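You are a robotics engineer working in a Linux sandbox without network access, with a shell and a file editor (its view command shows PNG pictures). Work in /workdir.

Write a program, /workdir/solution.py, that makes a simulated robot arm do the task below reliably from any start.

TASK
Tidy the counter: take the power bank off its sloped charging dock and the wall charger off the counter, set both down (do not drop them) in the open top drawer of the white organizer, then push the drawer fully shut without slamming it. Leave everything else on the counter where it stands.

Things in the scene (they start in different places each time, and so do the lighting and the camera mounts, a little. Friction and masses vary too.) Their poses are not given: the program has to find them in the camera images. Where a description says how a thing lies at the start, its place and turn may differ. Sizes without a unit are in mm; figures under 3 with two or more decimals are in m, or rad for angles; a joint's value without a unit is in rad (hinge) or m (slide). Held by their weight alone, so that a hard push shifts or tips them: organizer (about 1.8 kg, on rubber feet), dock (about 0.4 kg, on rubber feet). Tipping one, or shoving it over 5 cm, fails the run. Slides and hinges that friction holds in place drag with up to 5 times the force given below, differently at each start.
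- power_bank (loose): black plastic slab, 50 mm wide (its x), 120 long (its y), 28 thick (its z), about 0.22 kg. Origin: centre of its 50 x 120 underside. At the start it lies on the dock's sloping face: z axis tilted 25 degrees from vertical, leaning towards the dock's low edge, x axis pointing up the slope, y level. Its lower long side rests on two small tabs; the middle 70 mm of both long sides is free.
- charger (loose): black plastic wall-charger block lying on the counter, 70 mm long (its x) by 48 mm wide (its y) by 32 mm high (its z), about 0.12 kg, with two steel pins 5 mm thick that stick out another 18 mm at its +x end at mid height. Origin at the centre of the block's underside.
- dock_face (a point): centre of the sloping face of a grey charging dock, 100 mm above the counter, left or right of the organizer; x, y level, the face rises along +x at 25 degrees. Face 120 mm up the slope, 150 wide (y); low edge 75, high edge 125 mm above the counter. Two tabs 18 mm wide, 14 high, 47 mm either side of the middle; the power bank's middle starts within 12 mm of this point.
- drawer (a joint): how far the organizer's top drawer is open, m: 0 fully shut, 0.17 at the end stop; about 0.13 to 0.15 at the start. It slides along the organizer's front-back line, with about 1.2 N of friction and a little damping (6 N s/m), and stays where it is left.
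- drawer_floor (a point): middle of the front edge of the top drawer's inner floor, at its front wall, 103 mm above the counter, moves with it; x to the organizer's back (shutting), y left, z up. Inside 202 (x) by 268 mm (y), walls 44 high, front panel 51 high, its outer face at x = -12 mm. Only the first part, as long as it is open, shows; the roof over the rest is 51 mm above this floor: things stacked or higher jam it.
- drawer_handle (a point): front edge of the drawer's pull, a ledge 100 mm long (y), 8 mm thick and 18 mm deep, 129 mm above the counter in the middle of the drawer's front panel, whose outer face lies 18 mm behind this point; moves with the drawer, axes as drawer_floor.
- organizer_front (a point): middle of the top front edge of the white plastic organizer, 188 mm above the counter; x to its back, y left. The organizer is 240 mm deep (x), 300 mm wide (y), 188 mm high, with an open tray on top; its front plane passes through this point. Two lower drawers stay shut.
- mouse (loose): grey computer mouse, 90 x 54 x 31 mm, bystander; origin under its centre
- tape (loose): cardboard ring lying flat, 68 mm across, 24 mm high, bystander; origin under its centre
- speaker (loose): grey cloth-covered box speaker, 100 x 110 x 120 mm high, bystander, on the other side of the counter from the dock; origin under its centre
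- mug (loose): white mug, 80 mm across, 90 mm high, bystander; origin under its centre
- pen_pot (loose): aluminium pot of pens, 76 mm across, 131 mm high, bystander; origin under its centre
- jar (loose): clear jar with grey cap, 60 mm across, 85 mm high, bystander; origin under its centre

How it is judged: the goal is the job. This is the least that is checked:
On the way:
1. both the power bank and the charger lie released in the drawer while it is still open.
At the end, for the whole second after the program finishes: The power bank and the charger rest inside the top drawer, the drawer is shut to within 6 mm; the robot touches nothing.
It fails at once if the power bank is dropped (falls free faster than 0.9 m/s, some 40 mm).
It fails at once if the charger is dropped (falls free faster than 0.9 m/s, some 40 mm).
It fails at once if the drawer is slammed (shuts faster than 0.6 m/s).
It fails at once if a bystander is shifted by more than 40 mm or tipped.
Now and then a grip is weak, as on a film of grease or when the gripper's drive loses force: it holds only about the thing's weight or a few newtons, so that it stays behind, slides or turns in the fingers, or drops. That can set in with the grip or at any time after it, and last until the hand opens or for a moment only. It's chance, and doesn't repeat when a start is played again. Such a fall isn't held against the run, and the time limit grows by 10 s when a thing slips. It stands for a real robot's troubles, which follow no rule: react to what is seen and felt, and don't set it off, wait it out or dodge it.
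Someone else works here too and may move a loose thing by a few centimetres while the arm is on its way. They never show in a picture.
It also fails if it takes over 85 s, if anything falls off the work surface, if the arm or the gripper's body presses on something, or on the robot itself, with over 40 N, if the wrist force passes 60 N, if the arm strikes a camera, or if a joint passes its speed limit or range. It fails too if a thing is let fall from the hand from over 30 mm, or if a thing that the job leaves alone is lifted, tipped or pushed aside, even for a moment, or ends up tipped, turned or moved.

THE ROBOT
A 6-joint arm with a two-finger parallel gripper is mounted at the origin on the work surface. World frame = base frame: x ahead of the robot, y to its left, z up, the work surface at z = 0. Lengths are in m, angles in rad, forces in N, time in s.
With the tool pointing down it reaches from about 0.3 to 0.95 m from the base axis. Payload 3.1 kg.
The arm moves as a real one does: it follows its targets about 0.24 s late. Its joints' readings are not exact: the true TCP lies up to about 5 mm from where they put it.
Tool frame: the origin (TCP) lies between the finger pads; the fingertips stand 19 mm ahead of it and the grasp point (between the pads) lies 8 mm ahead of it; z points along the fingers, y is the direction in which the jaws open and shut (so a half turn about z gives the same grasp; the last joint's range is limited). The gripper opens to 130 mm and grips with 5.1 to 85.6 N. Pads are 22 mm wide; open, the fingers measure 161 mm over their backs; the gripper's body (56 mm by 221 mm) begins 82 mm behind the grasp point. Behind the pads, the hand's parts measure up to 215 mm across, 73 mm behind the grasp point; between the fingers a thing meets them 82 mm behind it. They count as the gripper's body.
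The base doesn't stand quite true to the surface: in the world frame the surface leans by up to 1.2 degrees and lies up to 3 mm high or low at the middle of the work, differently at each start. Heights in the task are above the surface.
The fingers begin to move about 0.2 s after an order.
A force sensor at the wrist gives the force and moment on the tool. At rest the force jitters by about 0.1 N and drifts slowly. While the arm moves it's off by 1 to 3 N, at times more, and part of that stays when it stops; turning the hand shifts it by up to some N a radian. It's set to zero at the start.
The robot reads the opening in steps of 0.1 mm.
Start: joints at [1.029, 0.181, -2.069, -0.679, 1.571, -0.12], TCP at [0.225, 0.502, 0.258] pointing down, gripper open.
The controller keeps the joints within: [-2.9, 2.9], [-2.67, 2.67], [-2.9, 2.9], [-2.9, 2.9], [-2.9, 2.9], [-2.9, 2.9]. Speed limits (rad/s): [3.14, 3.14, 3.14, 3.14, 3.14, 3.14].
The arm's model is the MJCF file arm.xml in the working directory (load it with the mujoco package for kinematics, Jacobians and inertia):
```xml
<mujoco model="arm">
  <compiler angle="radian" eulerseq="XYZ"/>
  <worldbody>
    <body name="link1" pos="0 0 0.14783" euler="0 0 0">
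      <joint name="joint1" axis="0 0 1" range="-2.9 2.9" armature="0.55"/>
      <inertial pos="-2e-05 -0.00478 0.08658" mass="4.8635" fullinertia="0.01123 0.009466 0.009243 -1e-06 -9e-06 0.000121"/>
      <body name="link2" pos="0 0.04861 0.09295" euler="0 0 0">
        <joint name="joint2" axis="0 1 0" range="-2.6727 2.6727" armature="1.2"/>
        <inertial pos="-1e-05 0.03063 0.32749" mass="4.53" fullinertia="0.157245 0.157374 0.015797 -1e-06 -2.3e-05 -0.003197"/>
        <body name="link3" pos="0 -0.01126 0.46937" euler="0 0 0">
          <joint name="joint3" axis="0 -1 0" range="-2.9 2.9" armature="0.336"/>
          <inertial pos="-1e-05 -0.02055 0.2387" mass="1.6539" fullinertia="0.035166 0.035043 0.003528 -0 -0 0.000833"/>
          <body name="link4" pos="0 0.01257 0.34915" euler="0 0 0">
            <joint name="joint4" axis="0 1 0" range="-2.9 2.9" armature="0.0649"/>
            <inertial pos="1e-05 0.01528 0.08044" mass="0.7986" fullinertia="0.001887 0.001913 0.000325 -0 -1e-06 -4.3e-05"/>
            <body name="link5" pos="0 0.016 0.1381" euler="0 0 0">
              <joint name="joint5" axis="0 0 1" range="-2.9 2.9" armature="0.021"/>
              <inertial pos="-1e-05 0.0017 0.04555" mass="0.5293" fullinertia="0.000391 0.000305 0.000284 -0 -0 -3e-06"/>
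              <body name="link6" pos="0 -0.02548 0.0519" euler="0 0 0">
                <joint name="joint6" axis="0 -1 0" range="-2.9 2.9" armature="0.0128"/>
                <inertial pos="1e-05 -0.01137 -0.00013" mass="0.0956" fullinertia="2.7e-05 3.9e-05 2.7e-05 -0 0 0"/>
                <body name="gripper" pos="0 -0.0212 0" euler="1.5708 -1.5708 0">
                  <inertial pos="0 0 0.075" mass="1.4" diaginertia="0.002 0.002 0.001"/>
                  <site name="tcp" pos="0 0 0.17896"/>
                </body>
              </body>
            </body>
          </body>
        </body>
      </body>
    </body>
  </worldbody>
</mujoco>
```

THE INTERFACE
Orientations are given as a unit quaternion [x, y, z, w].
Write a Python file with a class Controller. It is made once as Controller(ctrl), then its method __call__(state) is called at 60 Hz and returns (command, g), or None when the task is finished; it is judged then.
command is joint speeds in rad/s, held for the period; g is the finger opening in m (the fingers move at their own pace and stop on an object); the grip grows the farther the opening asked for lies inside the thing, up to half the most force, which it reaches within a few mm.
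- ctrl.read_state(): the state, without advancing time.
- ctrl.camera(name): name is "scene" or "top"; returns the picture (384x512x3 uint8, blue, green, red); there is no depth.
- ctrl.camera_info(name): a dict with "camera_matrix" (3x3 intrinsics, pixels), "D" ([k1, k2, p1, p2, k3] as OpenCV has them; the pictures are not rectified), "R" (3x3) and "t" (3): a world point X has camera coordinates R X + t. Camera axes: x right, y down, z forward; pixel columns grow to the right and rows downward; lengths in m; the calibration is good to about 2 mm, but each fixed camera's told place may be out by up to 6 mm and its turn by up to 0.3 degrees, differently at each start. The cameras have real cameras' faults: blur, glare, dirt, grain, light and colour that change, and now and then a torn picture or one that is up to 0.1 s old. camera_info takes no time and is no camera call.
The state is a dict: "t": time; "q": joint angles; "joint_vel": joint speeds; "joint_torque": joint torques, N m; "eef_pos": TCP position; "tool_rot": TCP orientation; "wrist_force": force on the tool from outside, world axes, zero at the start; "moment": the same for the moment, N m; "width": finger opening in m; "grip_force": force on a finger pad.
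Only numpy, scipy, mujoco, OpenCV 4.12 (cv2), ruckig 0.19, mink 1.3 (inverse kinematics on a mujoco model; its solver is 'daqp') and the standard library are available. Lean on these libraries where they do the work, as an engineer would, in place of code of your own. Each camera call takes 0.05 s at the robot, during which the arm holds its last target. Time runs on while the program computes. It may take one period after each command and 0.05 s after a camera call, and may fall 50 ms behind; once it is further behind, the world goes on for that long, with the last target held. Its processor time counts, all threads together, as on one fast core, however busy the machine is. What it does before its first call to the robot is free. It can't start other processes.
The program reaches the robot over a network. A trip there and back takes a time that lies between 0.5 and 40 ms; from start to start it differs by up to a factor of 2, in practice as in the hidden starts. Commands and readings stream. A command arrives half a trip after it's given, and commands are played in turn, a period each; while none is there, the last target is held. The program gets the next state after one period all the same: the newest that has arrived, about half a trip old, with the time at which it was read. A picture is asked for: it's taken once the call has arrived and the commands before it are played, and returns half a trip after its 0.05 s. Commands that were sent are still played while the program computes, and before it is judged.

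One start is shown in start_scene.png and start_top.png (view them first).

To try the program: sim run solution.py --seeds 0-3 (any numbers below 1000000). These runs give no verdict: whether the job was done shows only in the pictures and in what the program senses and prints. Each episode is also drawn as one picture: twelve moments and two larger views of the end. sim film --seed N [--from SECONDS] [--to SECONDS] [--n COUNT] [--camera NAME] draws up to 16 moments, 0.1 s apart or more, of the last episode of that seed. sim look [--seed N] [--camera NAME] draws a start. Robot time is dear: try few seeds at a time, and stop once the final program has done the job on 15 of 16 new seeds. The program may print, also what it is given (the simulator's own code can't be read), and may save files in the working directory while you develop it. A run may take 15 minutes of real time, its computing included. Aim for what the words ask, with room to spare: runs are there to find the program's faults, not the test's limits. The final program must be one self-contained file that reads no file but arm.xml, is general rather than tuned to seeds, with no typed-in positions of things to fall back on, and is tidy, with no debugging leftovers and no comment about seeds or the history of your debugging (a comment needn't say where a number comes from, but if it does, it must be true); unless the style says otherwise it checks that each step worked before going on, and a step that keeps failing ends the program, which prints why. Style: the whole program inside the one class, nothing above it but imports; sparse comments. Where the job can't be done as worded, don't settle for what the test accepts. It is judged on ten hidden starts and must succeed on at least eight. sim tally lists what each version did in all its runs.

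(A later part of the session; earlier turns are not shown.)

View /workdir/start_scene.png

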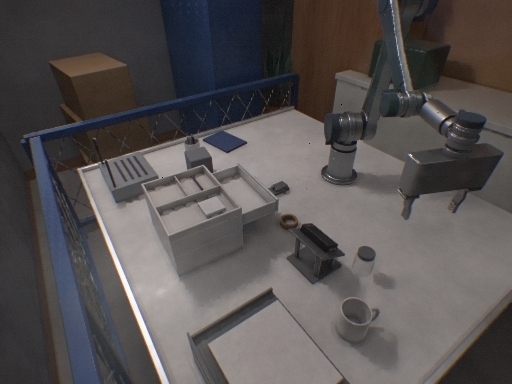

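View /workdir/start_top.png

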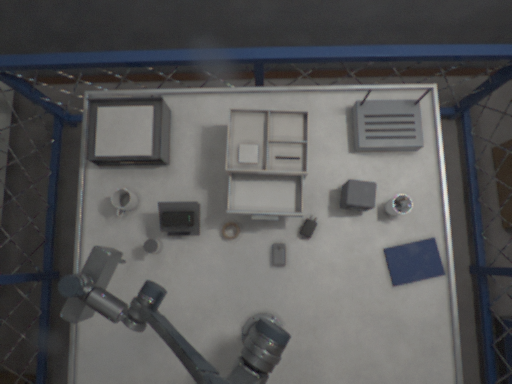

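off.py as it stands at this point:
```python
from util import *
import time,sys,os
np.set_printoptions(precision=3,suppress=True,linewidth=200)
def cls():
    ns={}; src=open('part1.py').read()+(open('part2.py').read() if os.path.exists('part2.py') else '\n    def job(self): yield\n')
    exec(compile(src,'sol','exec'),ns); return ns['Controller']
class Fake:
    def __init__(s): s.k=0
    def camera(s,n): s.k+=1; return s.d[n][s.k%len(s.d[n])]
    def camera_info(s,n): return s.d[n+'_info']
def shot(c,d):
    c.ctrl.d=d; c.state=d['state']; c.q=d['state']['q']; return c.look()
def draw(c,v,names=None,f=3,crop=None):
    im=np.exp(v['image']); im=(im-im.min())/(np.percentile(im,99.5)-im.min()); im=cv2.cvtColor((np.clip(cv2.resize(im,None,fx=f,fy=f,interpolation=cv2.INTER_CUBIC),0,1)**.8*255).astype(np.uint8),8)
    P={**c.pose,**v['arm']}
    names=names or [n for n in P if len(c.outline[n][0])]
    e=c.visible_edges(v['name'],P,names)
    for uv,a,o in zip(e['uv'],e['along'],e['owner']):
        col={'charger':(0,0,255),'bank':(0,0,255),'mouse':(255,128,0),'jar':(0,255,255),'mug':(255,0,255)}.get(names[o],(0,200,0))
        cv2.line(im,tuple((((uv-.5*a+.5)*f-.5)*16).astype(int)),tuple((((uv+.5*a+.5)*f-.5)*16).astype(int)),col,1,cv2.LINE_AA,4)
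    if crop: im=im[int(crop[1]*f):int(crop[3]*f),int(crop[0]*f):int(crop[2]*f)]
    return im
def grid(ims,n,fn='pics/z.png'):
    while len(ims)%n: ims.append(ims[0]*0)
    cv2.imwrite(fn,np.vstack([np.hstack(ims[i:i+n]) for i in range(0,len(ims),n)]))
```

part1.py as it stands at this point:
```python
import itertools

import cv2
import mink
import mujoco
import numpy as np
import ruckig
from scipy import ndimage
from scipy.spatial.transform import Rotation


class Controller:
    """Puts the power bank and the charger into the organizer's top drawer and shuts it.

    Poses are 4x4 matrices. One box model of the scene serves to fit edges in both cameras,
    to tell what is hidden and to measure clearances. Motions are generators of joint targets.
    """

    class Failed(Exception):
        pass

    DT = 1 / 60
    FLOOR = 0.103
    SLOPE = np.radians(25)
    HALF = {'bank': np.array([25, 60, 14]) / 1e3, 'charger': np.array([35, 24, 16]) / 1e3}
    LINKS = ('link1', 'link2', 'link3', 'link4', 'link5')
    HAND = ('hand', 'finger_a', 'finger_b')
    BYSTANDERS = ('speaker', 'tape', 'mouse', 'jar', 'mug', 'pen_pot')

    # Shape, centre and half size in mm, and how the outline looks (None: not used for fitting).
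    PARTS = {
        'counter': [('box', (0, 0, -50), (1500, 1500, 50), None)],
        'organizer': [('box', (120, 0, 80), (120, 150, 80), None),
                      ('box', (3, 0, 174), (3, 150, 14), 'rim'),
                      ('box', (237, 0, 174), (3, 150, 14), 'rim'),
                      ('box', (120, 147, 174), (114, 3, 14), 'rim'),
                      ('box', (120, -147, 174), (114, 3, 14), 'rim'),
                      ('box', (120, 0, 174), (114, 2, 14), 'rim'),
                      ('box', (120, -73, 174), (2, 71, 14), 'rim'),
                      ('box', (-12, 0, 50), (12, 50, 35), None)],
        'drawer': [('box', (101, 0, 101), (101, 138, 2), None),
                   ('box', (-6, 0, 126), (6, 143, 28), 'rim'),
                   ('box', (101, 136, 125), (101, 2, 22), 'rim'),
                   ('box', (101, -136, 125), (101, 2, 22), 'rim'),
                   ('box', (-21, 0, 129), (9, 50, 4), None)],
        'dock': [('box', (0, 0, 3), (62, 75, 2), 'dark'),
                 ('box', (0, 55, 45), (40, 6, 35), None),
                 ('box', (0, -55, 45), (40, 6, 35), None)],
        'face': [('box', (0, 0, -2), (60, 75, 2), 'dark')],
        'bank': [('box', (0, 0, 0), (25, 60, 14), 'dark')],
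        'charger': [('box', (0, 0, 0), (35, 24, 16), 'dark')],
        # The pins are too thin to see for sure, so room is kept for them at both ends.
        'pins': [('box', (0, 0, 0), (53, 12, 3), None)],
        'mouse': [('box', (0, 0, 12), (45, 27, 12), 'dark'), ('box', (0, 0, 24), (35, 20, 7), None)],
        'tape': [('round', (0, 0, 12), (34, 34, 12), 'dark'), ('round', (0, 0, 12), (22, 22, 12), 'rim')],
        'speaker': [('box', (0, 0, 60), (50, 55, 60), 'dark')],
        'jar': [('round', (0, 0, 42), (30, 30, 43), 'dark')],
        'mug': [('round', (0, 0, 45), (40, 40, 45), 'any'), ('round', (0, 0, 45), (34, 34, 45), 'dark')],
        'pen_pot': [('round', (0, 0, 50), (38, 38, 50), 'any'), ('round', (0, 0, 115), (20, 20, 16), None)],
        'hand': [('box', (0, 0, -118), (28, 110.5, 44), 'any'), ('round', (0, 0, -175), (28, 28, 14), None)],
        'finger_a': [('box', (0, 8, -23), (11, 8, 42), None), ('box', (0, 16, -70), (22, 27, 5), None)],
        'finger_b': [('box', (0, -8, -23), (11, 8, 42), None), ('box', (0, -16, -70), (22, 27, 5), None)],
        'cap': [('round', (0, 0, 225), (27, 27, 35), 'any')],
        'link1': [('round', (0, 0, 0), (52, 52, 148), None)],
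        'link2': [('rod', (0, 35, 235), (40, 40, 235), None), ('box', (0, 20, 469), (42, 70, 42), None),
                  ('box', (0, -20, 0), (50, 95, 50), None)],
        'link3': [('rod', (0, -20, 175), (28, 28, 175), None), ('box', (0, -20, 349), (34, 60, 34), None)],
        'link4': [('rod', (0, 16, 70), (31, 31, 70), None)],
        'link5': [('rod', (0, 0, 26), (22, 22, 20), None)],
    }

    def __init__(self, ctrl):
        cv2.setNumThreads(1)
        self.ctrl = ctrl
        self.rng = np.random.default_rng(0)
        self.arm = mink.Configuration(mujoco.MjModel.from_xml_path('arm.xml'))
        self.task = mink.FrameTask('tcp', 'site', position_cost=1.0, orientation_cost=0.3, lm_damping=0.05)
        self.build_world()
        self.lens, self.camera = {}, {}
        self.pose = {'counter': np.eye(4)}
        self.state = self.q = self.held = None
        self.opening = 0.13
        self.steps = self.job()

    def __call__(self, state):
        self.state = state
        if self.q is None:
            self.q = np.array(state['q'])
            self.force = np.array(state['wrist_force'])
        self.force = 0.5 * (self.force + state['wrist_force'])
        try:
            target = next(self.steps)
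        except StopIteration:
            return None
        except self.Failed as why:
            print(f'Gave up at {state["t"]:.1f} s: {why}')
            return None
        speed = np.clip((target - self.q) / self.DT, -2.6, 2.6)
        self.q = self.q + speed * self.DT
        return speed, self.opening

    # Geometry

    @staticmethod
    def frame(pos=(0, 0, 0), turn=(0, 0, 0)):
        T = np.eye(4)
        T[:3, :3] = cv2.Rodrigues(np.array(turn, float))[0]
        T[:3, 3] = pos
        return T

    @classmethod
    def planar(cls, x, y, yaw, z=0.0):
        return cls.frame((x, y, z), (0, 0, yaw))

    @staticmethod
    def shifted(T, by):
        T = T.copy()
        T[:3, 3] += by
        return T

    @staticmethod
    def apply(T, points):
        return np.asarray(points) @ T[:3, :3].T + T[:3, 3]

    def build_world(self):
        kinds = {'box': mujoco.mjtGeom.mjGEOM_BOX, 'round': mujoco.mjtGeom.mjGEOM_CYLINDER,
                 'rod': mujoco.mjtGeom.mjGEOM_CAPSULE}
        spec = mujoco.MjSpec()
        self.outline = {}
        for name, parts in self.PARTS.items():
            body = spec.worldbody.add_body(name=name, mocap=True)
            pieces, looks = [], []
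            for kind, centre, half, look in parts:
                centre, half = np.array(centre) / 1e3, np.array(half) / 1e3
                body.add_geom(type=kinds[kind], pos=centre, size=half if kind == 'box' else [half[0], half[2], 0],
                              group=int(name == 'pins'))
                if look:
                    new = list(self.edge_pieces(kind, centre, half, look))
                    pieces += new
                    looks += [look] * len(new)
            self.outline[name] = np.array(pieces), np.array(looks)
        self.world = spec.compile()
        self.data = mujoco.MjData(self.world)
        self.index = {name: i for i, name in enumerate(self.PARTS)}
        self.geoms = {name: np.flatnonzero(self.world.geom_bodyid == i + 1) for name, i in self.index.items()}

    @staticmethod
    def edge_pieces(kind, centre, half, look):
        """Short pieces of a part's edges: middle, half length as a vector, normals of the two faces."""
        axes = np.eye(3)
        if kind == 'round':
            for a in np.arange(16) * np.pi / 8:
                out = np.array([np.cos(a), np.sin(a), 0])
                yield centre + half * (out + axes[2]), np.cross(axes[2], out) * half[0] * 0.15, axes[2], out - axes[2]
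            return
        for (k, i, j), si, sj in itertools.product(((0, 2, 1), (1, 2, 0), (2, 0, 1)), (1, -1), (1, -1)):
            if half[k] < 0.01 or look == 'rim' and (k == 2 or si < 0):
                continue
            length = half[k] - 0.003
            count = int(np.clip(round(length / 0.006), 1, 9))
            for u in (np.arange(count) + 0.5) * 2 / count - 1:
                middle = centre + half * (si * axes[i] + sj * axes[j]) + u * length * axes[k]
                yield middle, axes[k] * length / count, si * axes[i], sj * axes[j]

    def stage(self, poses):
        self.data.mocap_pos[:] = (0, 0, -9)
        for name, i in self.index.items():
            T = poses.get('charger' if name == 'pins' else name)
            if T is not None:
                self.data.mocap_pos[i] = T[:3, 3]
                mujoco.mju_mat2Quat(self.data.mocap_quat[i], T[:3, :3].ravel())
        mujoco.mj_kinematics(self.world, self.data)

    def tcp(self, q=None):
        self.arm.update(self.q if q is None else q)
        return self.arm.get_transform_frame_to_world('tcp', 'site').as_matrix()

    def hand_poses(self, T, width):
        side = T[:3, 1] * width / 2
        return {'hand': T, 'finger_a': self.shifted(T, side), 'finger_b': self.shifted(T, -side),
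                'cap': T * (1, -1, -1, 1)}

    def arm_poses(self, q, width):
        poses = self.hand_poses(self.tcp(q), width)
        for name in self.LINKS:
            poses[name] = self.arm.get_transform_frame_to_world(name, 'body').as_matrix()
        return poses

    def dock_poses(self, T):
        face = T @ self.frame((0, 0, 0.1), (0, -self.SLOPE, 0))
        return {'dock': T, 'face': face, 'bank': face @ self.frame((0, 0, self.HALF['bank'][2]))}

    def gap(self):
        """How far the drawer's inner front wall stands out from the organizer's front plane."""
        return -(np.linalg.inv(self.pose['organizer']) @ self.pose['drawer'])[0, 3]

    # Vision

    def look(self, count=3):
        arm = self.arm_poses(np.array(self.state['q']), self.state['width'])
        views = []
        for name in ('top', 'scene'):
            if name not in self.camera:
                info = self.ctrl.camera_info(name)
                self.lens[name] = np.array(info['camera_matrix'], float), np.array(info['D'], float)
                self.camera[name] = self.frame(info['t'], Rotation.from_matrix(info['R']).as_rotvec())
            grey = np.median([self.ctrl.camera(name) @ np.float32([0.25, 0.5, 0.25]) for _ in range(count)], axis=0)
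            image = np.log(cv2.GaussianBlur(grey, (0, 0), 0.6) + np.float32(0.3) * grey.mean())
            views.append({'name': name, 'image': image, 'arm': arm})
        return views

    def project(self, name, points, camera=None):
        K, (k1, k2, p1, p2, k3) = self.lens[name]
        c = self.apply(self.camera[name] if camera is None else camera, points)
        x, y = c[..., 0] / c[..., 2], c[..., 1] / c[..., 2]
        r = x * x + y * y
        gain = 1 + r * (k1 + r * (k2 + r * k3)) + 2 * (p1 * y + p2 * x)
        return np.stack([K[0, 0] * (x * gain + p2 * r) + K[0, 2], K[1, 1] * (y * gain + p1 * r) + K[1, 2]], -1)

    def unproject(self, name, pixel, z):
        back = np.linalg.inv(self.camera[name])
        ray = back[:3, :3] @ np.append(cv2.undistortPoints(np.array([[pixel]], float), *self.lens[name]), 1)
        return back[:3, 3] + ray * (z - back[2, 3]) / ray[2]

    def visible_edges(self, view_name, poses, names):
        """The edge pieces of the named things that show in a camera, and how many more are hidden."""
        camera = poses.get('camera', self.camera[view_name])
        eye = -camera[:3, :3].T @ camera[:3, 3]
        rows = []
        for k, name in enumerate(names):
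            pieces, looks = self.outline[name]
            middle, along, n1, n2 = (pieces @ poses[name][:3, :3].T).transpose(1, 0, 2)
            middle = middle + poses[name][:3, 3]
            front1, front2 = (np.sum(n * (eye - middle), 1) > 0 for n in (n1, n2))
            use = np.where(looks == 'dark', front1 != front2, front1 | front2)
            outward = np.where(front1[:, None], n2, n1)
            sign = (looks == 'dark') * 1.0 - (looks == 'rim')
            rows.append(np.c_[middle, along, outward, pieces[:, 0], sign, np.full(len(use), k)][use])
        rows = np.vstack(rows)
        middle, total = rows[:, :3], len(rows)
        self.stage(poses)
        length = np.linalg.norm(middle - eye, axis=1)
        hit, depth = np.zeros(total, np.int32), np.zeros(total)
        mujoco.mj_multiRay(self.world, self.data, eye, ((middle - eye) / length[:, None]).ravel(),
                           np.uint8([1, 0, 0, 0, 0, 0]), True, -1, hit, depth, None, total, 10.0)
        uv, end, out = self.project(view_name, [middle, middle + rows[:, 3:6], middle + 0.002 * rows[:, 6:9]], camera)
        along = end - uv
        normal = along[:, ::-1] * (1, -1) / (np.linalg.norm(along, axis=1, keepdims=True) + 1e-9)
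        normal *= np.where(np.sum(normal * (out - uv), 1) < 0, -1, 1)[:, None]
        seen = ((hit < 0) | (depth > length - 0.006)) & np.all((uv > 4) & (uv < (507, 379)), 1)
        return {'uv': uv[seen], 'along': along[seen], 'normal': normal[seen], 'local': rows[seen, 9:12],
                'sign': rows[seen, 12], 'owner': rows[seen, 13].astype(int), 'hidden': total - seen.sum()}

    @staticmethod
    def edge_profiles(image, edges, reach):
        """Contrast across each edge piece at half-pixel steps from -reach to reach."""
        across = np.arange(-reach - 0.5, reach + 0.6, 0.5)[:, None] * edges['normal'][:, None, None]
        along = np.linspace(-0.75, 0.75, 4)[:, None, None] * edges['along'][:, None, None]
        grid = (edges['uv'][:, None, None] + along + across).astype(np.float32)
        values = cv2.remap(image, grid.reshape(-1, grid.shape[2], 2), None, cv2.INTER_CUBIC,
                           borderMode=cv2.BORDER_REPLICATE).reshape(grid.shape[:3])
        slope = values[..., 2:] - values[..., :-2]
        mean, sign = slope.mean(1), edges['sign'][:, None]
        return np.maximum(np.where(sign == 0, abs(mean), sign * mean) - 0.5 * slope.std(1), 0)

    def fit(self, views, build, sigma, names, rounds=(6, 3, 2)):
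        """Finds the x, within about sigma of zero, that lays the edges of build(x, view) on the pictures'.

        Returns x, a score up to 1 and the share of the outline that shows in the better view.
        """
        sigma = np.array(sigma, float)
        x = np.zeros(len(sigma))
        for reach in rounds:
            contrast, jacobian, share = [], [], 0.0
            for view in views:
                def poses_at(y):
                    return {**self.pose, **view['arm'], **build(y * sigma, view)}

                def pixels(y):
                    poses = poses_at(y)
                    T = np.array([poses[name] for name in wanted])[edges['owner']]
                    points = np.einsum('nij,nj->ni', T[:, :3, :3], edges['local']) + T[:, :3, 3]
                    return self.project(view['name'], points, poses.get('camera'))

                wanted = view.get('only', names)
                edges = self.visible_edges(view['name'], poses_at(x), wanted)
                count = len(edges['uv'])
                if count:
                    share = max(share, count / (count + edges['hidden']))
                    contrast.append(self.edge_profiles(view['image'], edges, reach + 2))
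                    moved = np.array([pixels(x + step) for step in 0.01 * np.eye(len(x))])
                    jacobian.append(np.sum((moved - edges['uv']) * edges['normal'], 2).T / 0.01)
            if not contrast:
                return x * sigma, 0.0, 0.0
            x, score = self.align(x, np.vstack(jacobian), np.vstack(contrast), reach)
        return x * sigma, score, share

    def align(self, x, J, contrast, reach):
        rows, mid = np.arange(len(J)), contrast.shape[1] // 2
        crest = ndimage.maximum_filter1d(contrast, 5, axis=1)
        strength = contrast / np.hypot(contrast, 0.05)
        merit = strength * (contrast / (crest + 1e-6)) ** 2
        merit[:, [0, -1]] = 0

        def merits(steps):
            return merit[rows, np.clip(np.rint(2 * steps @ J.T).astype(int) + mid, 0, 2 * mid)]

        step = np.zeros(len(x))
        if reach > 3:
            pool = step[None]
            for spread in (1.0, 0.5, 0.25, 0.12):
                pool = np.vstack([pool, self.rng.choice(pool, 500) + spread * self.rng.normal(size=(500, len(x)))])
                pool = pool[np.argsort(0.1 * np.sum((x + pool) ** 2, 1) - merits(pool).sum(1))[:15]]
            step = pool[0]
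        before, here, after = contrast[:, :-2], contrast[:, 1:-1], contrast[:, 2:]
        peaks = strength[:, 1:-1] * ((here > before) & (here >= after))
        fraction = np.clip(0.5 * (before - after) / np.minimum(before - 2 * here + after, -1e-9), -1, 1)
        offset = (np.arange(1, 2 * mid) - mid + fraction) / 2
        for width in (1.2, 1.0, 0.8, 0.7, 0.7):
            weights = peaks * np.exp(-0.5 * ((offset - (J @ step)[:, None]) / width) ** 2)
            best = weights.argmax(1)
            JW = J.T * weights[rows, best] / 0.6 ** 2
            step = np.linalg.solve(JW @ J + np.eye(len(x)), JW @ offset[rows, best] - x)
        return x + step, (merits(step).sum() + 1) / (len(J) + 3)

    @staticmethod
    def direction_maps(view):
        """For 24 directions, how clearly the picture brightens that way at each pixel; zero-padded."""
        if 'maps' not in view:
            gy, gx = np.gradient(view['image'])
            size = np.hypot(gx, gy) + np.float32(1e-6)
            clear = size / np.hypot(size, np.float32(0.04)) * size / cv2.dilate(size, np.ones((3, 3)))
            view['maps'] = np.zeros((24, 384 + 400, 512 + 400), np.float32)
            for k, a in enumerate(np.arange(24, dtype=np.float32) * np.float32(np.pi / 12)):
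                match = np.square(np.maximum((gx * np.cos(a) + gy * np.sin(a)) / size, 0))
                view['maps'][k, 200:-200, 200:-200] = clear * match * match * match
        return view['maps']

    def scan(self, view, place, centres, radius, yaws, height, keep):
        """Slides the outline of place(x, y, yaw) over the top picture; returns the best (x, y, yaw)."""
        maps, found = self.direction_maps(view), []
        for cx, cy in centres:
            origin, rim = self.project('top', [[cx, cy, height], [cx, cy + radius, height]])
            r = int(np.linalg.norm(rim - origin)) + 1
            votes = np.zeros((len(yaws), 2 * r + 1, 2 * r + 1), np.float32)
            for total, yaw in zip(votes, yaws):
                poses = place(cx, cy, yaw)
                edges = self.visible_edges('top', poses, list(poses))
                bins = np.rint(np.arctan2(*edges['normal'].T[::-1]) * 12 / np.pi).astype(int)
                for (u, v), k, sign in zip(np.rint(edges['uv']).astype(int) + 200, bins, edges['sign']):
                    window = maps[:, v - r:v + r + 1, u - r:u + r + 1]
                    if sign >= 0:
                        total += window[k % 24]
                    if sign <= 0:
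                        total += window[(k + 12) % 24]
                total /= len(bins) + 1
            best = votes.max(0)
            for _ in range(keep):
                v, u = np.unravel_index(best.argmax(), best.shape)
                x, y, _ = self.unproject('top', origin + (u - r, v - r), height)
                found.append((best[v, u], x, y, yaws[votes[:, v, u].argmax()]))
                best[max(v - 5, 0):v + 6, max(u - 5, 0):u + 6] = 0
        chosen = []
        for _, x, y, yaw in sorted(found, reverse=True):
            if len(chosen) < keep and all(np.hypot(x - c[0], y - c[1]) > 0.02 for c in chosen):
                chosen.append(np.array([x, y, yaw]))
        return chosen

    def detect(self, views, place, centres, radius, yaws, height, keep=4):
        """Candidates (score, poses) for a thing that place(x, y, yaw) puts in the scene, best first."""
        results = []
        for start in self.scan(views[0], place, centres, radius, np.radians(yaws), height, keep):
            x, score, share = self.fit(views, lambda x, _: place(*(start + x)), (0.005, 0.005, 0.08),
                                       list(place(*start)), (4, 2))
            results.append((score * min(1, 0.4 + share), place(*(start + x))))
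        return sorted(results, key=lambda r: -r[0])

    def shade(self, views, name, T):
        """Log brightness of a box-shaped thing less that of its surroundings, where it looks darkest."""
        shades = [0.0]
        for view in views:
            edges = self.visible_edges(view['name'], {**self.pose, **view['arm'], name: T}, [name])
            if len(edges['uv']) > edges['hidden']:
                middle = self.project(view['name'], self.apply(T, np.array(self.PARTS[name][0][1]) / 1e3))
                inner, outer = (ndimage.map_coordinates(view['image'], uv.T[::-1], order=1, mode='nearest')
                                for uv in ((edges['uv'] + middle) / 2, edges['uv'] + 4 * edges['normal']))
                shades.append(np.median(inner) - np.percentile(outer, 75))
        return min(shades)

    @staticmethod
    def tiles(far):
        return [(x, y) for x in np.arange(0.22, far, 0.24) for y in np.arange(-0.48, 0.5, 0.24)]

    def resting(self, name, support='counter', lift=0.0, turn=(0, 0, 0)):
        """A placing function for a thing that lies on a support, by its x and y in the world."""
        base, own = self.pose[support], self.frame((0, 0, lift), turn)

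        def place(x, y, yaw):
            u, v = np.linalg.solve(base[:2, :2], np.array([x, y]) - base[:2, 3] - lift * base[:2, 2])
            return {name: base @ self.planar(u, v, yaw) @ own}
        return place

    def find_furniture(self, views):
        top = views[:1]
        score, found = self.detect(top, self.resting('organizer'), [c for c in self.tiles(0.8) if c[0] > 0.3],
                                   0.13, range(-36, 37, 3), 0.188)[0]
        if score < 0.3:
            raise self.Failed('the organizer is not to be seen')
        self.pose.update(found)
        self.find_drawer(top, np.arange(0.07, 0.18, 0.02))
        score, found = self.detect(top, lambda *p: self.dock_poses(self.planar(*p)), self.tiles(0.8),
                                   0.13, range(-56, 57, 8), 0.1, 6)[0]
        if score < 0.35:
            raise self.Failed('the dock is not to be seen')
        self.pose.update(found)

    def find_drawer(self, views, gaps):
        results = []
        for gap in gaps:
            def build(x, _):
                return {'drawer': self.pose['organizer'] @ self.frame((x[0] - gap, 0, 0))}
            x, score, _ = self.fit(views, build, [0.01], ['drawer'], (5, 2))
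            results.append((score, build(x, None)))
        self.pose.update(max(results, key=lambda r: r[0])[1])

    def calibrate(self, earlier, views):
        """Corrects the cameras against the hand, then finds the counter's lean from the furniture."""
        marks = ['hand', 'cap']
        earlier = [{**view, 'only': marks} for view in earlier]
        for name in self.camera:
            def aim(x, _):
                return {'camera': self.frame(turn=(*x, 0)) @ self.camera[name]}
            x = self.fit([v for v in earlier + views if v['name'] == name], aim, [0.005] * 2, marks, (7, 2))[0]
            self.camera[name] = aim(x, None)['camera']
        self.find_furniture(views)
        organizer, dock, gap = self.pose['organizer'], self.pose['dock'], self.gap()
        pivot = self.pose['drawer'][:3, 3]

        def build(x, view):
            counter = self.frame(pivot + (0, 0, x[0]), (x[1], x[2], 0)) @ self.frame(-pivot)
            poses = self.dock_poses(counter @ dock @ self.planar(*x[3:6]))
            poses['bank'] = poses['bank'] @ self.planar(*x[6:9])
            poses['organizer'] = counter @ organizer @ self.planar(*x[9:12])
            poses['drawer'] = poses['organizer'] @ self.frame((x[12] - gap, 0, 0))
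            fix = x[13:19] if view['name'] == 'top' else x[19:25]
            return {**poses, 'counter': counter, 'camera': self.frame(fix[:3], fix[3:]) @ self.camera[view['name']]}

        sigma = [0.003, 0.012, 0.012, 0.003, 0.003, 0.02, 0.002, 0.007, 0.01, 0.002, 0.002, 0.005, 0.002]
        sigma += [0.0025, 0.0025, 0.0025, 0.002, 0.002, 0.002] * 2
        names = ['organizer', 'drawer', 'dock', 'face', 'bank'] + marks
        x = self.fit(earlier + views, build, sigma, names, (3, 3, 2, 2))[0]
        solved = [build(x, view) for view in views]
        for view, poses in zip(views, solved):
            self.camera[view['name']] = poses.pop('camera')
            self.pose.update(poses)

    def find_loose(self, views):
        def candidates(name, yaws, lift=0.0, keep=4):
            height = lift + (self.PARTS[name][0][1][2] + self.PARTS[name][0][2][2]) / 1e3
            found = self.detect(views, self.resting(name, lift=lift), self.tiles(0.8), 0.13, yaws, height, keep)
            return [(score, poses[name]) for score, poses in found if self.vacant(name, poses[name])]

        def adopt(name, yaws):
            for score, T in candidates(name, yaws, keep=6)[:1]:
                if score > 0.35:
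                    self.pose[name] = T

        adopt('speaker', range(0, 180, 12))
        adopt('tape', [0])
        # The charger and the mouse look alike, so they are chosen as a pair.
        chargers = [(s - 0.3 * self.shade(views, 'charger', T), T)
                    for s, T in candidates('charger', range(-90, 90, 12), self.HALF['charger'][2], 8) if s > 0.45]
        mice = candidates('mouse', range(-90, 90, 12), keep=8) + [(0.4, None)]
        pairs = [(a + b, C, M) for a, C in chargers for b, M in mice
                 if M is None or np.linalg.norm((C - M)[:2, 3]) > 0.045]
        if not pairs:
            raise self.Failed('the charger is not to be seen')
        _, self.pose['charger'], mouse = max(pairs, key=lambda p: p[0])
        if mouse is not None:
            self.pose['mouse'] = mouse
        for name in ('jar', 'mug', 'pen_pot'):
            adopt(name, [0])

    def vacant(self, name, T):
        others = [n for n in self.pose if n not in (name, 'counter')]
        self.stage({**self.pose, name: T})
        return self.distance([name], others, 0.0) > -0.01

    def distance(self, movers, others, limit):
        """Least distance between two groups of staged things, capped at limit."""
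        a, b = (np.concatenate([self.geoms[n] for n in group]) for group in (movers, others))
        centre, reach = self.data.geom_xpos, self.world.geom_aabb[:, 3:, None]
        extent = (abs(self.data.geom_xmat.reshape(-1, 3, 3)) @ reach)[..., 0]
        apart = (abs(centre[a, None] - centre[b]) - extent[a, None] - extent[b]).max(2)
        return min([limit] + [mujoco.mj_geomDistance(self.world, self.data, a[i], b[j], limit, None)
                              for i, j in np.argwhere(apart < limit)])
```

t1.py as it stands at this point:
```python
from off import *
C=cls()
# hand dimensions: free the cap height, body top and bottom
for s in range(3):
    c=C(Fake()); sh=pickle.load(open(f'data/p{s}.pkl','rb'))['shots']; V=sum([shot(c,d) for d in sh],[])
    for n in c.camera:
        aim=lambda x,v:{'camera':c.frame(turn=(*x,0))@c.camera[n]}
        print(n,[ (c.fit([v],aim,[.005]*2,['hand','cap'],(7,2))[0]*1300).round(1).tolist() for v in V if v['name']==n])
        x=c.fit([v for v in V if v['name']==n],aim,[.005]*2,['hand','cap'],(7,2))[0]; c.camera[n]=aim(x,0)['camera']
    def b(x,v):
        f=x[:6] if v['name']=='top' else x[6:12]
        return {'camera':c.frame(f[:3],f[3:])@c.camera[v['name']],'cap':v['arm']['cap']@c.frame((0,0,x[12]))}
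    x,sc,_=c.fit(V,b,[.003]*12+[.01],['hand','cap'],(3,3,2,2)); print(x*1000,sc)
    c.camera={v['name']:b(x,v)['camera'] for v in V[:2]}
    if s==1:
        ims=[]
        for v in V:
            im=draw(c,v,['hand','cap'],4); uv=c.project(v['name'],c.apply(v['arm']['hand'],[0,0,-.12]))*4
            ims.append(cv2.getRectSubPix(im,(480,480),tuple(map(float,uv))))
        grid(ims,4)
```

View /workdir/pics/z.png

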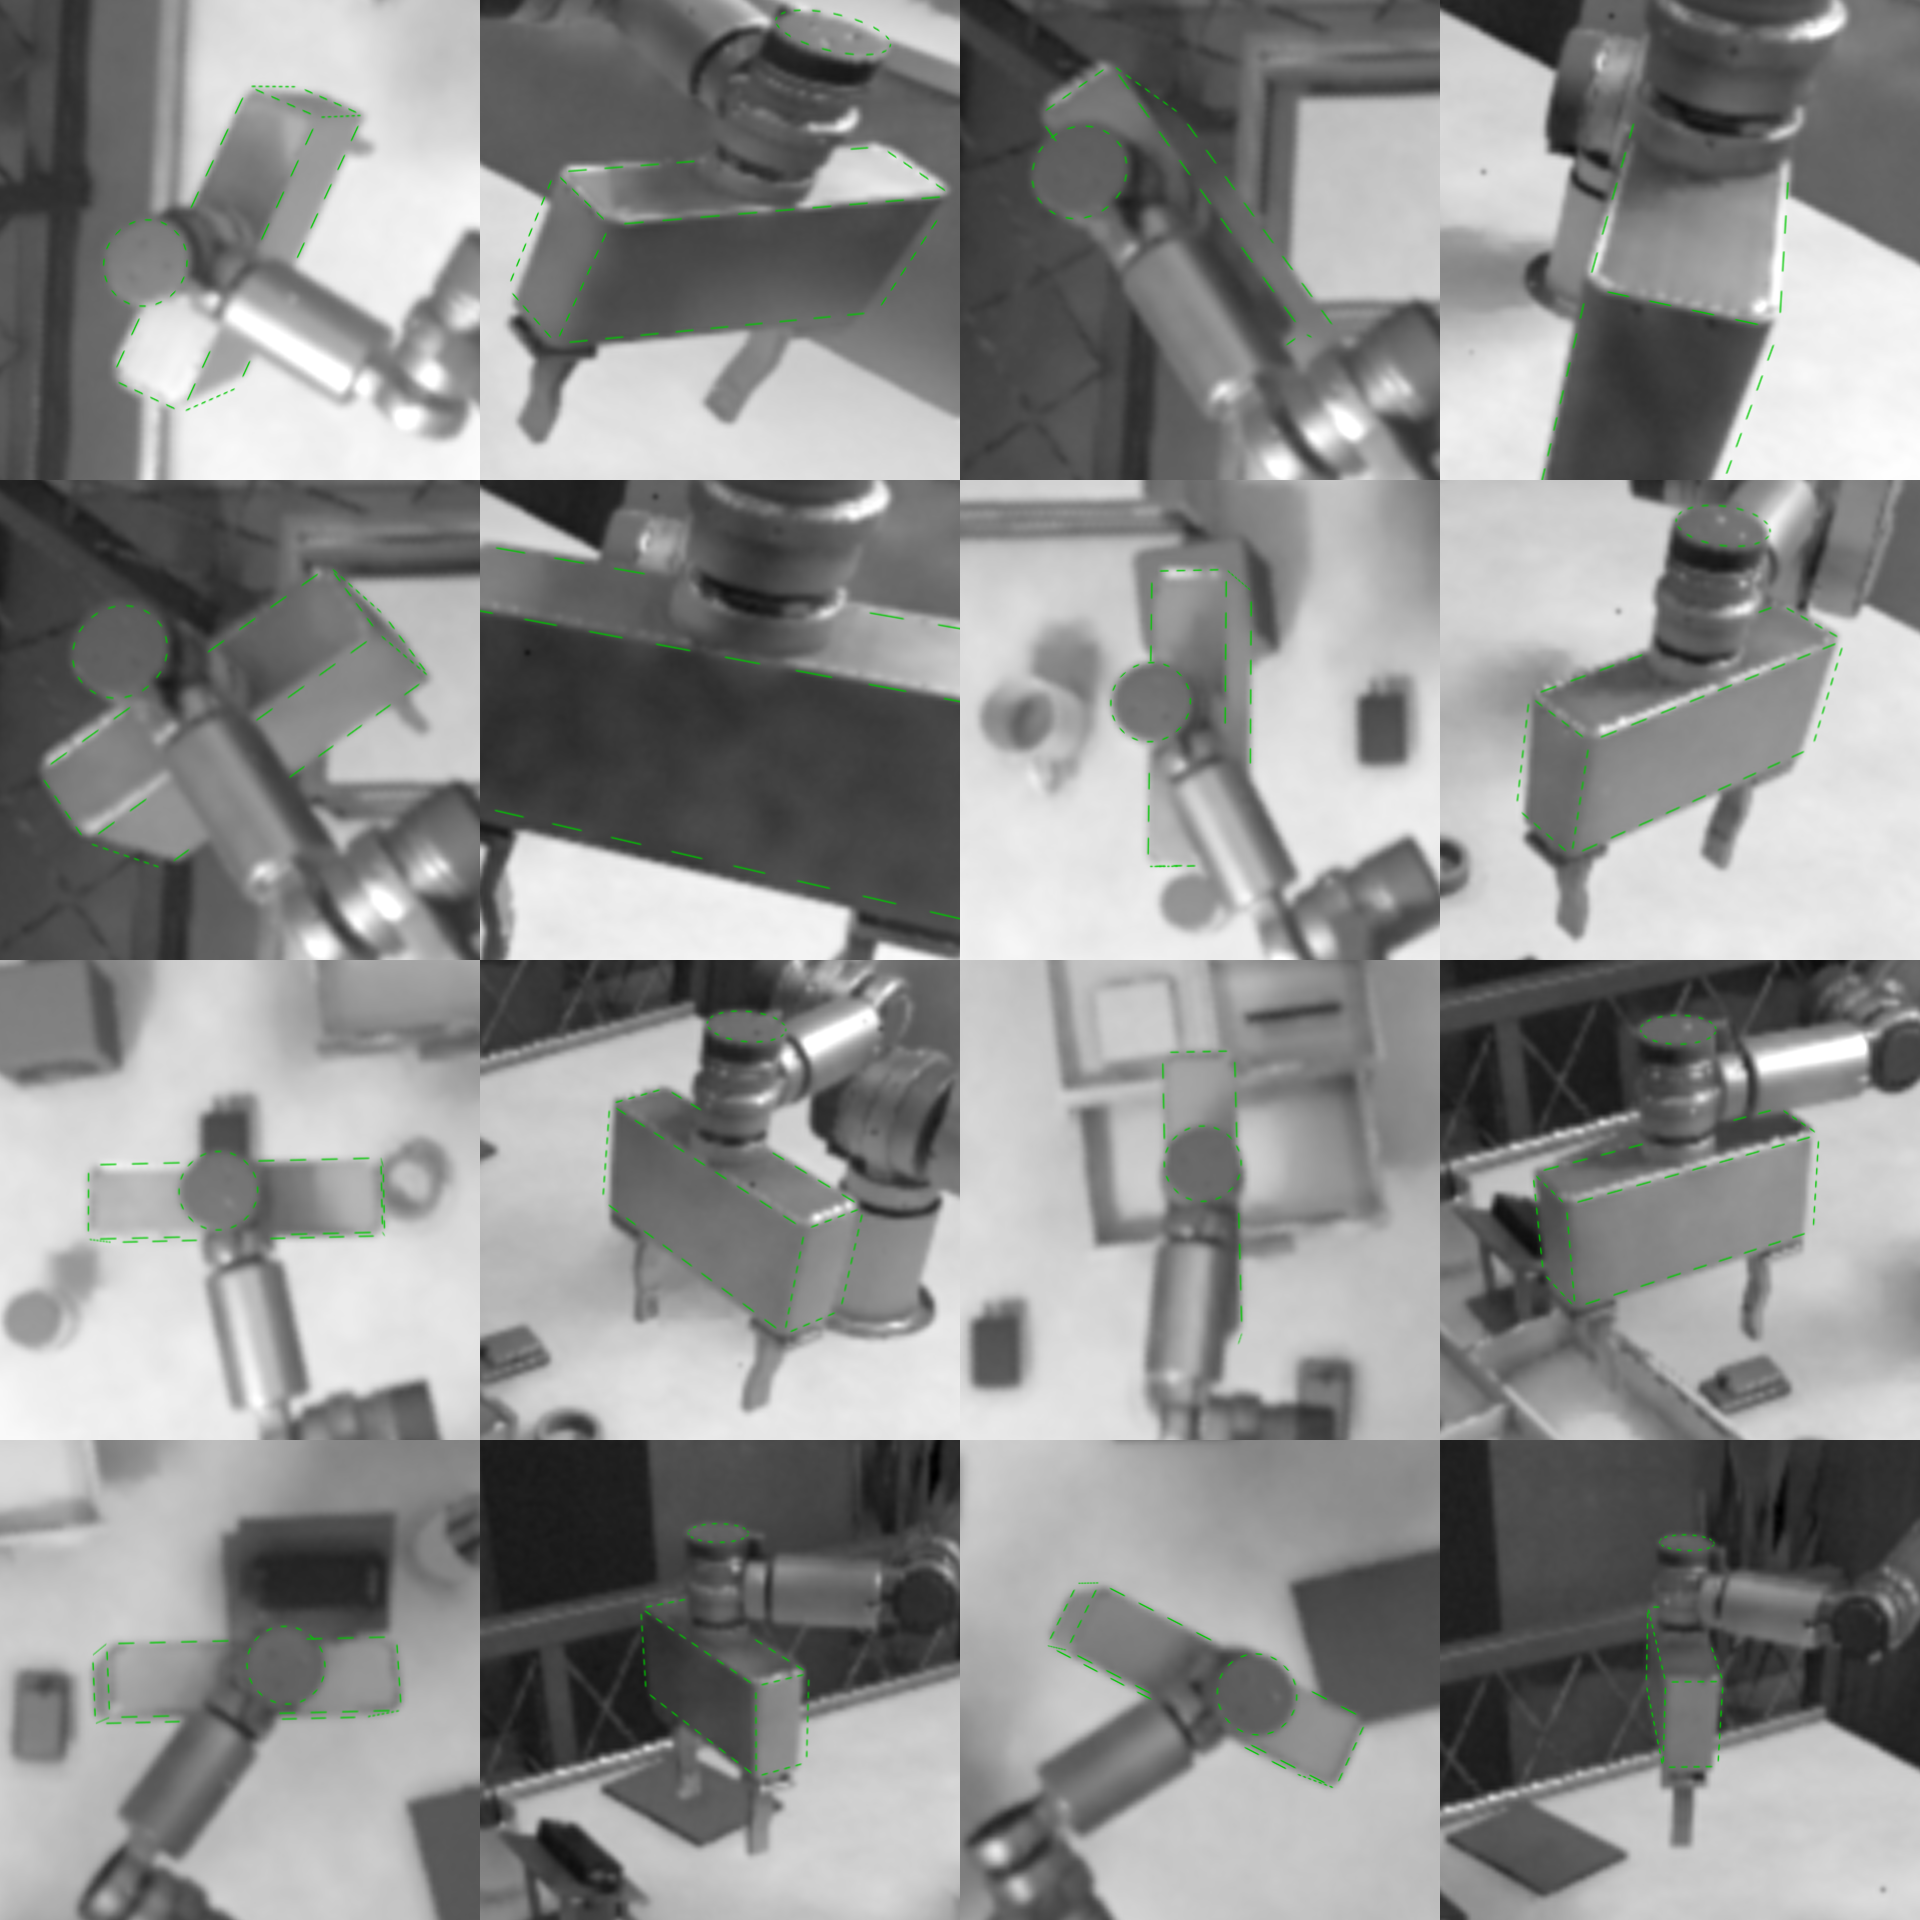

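```bash
cd /workdir; python - <<'E'
s=open('part1.py').read()
s=s.replace("""            use = np.where(looks == 'dark', front1 != front2, front1 | front2)
            outward = np.where(front1[:, None], n2, n1)
""","""            use = np.where((looks == 'dark') | (looks == 'metal'), front1 != front2, front1 | front2)
            outward = np.where(front1[:, None], n2, n1)
            if name in self.FILLET:
                side = np.cross(along, eye - middle)
                side *= (np.sign(np.sum(side * (n1 + n2), 1)) / np.linalg.norm(side, axis=1))[:, None]
                middle = middle + self.FILLET[name] * (side - n1 - n2)
            local = (middle - poses[name][:3, 3]) @ poses[name][:3, :3]
""").replace("outward, pieces[:, 0], sign","outward, local, sign")
s=s.replace("(0, 0, -118), (28, 110.5, 44), 'any')","(0, 0, -122), (28, 110.5, 48), 'metal')").replace("(0, 0, 225), (27, 27, 35)","(0, 0, 230), (27, 27, 35)")
s=s.replace("""    }

    def __init__""","""    }
    FILLET = {'hand': 0.005, 'bank': 0.003, 'charger': 0.003, 'speaker': 0.005}

    def __init__""")
open('part1.py','w').write(s)
E
cat > t1.py <<'E'
from off import *
C=cls()
acc={}
for s in range(3):
    c=C(Fake()); sh=pickle.load(open(f'data/p{s}.pkl','rb'))['shots']; del sh[5]; V=sum([shot(c,d) for d in sh],[])
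    c0=dict(c.camera)
    for n in c.camera:
        aim=lambda x,v:{'camera':c.frame(turn=(*x,0))@c.camera[n]}
        x=c.fit([v for v in V if v['name']==n],aim,[.005]*2,['hand','cap'],(7,2))[0]; c.camera[n]=aim(x,0)['camera']
    def b(x,v):
        f=x[:6] if v['name']=='top' else x[6:12]
        return {'camera':c.frame(f[:3],f[3:])@c.camera[v['name']],'cap':v['arm']['cap']@c.frame((0,0,x[12]))}
    x,sc,_=c.fit(V,b,[.003]*12+[.01],['hand','cap'],(4,3,3,2,2)); print(x*1000,sc)
    c.camera={v['name']:b(x,v)['camera'] for v in V[:2]}
    print([ (c.apply(np.linalg.inv(c0[n])@c.camera[n],[.45,0.1,.3])-[.45,0.1,.3])*1000 for n in c0])
    for v in V:
        e=c.visible_edges(v['name'],v['arm'],['hand','cap']); p=c.edge_profiles(v['image'],e,3); k=p.argmax(1)
        dist=np.linalg.norm(c.apply(c.camera[v['name']],c.apply(v['arm']['hand'],[0,0,-.12])))/c.lens[v['name']][0][0,0]*1000
        for l,o,kk,pp in zip(e['local'],e['owner'],k,p):
            if pp[kk]>.06 and 0<kk<12:
                f=.5*(pp[kk-1]-pp[kk+1])/(pp[kk-1]-2*pp[kk]+pp[kk+1])
                key='cap' if o else ('top' if l[2]<-.164 else 'bot' if l[2]>-.0795 else 'vert')+('end' if abs(l[1])>.1 else 'long')
                acc.setdefault((v['name'],key),[]).append((kk+f-6)/2*dist)
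    if s==1:
        ims=[]
        for v in V[1::2]+V[:1]:
            im=draw(c,v,['hand','cap'],4); uv=c.project(v['name'],c.apply(v['arm']['hand'],[0,0,-.07]))*4
            for p in c.project(v['name'],c.apply(v['arm']['hand'],[[a,b,.019] for a in(-.011,.011) for b in(-.065,.065,-.0805,.0805)])): cv2.circle(im,tuple((p*4+2).astype(int)),2,(0,0,255),-1)
            ims.append(cv2.getRectSubPix(im,(640,480),tuple(map(float,uv))))
        grid(ims[:6],3)
for k in sorted(acc): print(k,len(acc[k]),np.median(acc[k]).round(1),np.std(acc[k]).round(1))
E
python t1.py
```

View /workdir/pics/z.png

```text
[ 0.869 -0.685 -2.489 -0.746 -0.177  1.9    1.064 -5.988  7.49  -4.413 -0.77  -4.77   0.352] 0.48849062310669417
[array([3.078, 2.445, 3.193]), array([-12.796,  -5.952,   4.127])]
[ 0.684  4.509 -0.356  3.83  -0.67  -1.909 -2.048 -3.183  7.317 -0.634  0.922  0.273 -0.204] 0.5215413463392163
[array([-8.259,  8.62 ,  0.05 ]), array([-3.975, -7.657, -0.469])]
[ 2.541  0.091 -9.919  0.091 -0.082  3.003 -0.819  0.021  1.322  1.283  0.759 -1.852 -3.192] 0.5059573796656044
[array([ 3.591,  1.109, 10.727]), array([-6.166,  2.837,  0.351])]
('scene', 'botend') 38 5.4 4.4
('scene', 'botlong') 127 0.7 3.6
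('scene', 'cap') 272 0.5 2.8
('scene', 'topend') 44 1.2 2.0
('scene', 'toplong') 57 2.6 1.9
('scene', 'vertend') 252 -2.7 2.7
('top', 'botend') 52 -0.3 3.0
('top', 'botlong') 88 -0.4 2.0
('top', 'cap') 239 0.4 2.6
('top', 'topend') 66 1.3 3.8
('top', 'toplong') 78 -0.0 3.1
('top', 'vertend') 185 -1.6 2.9
```

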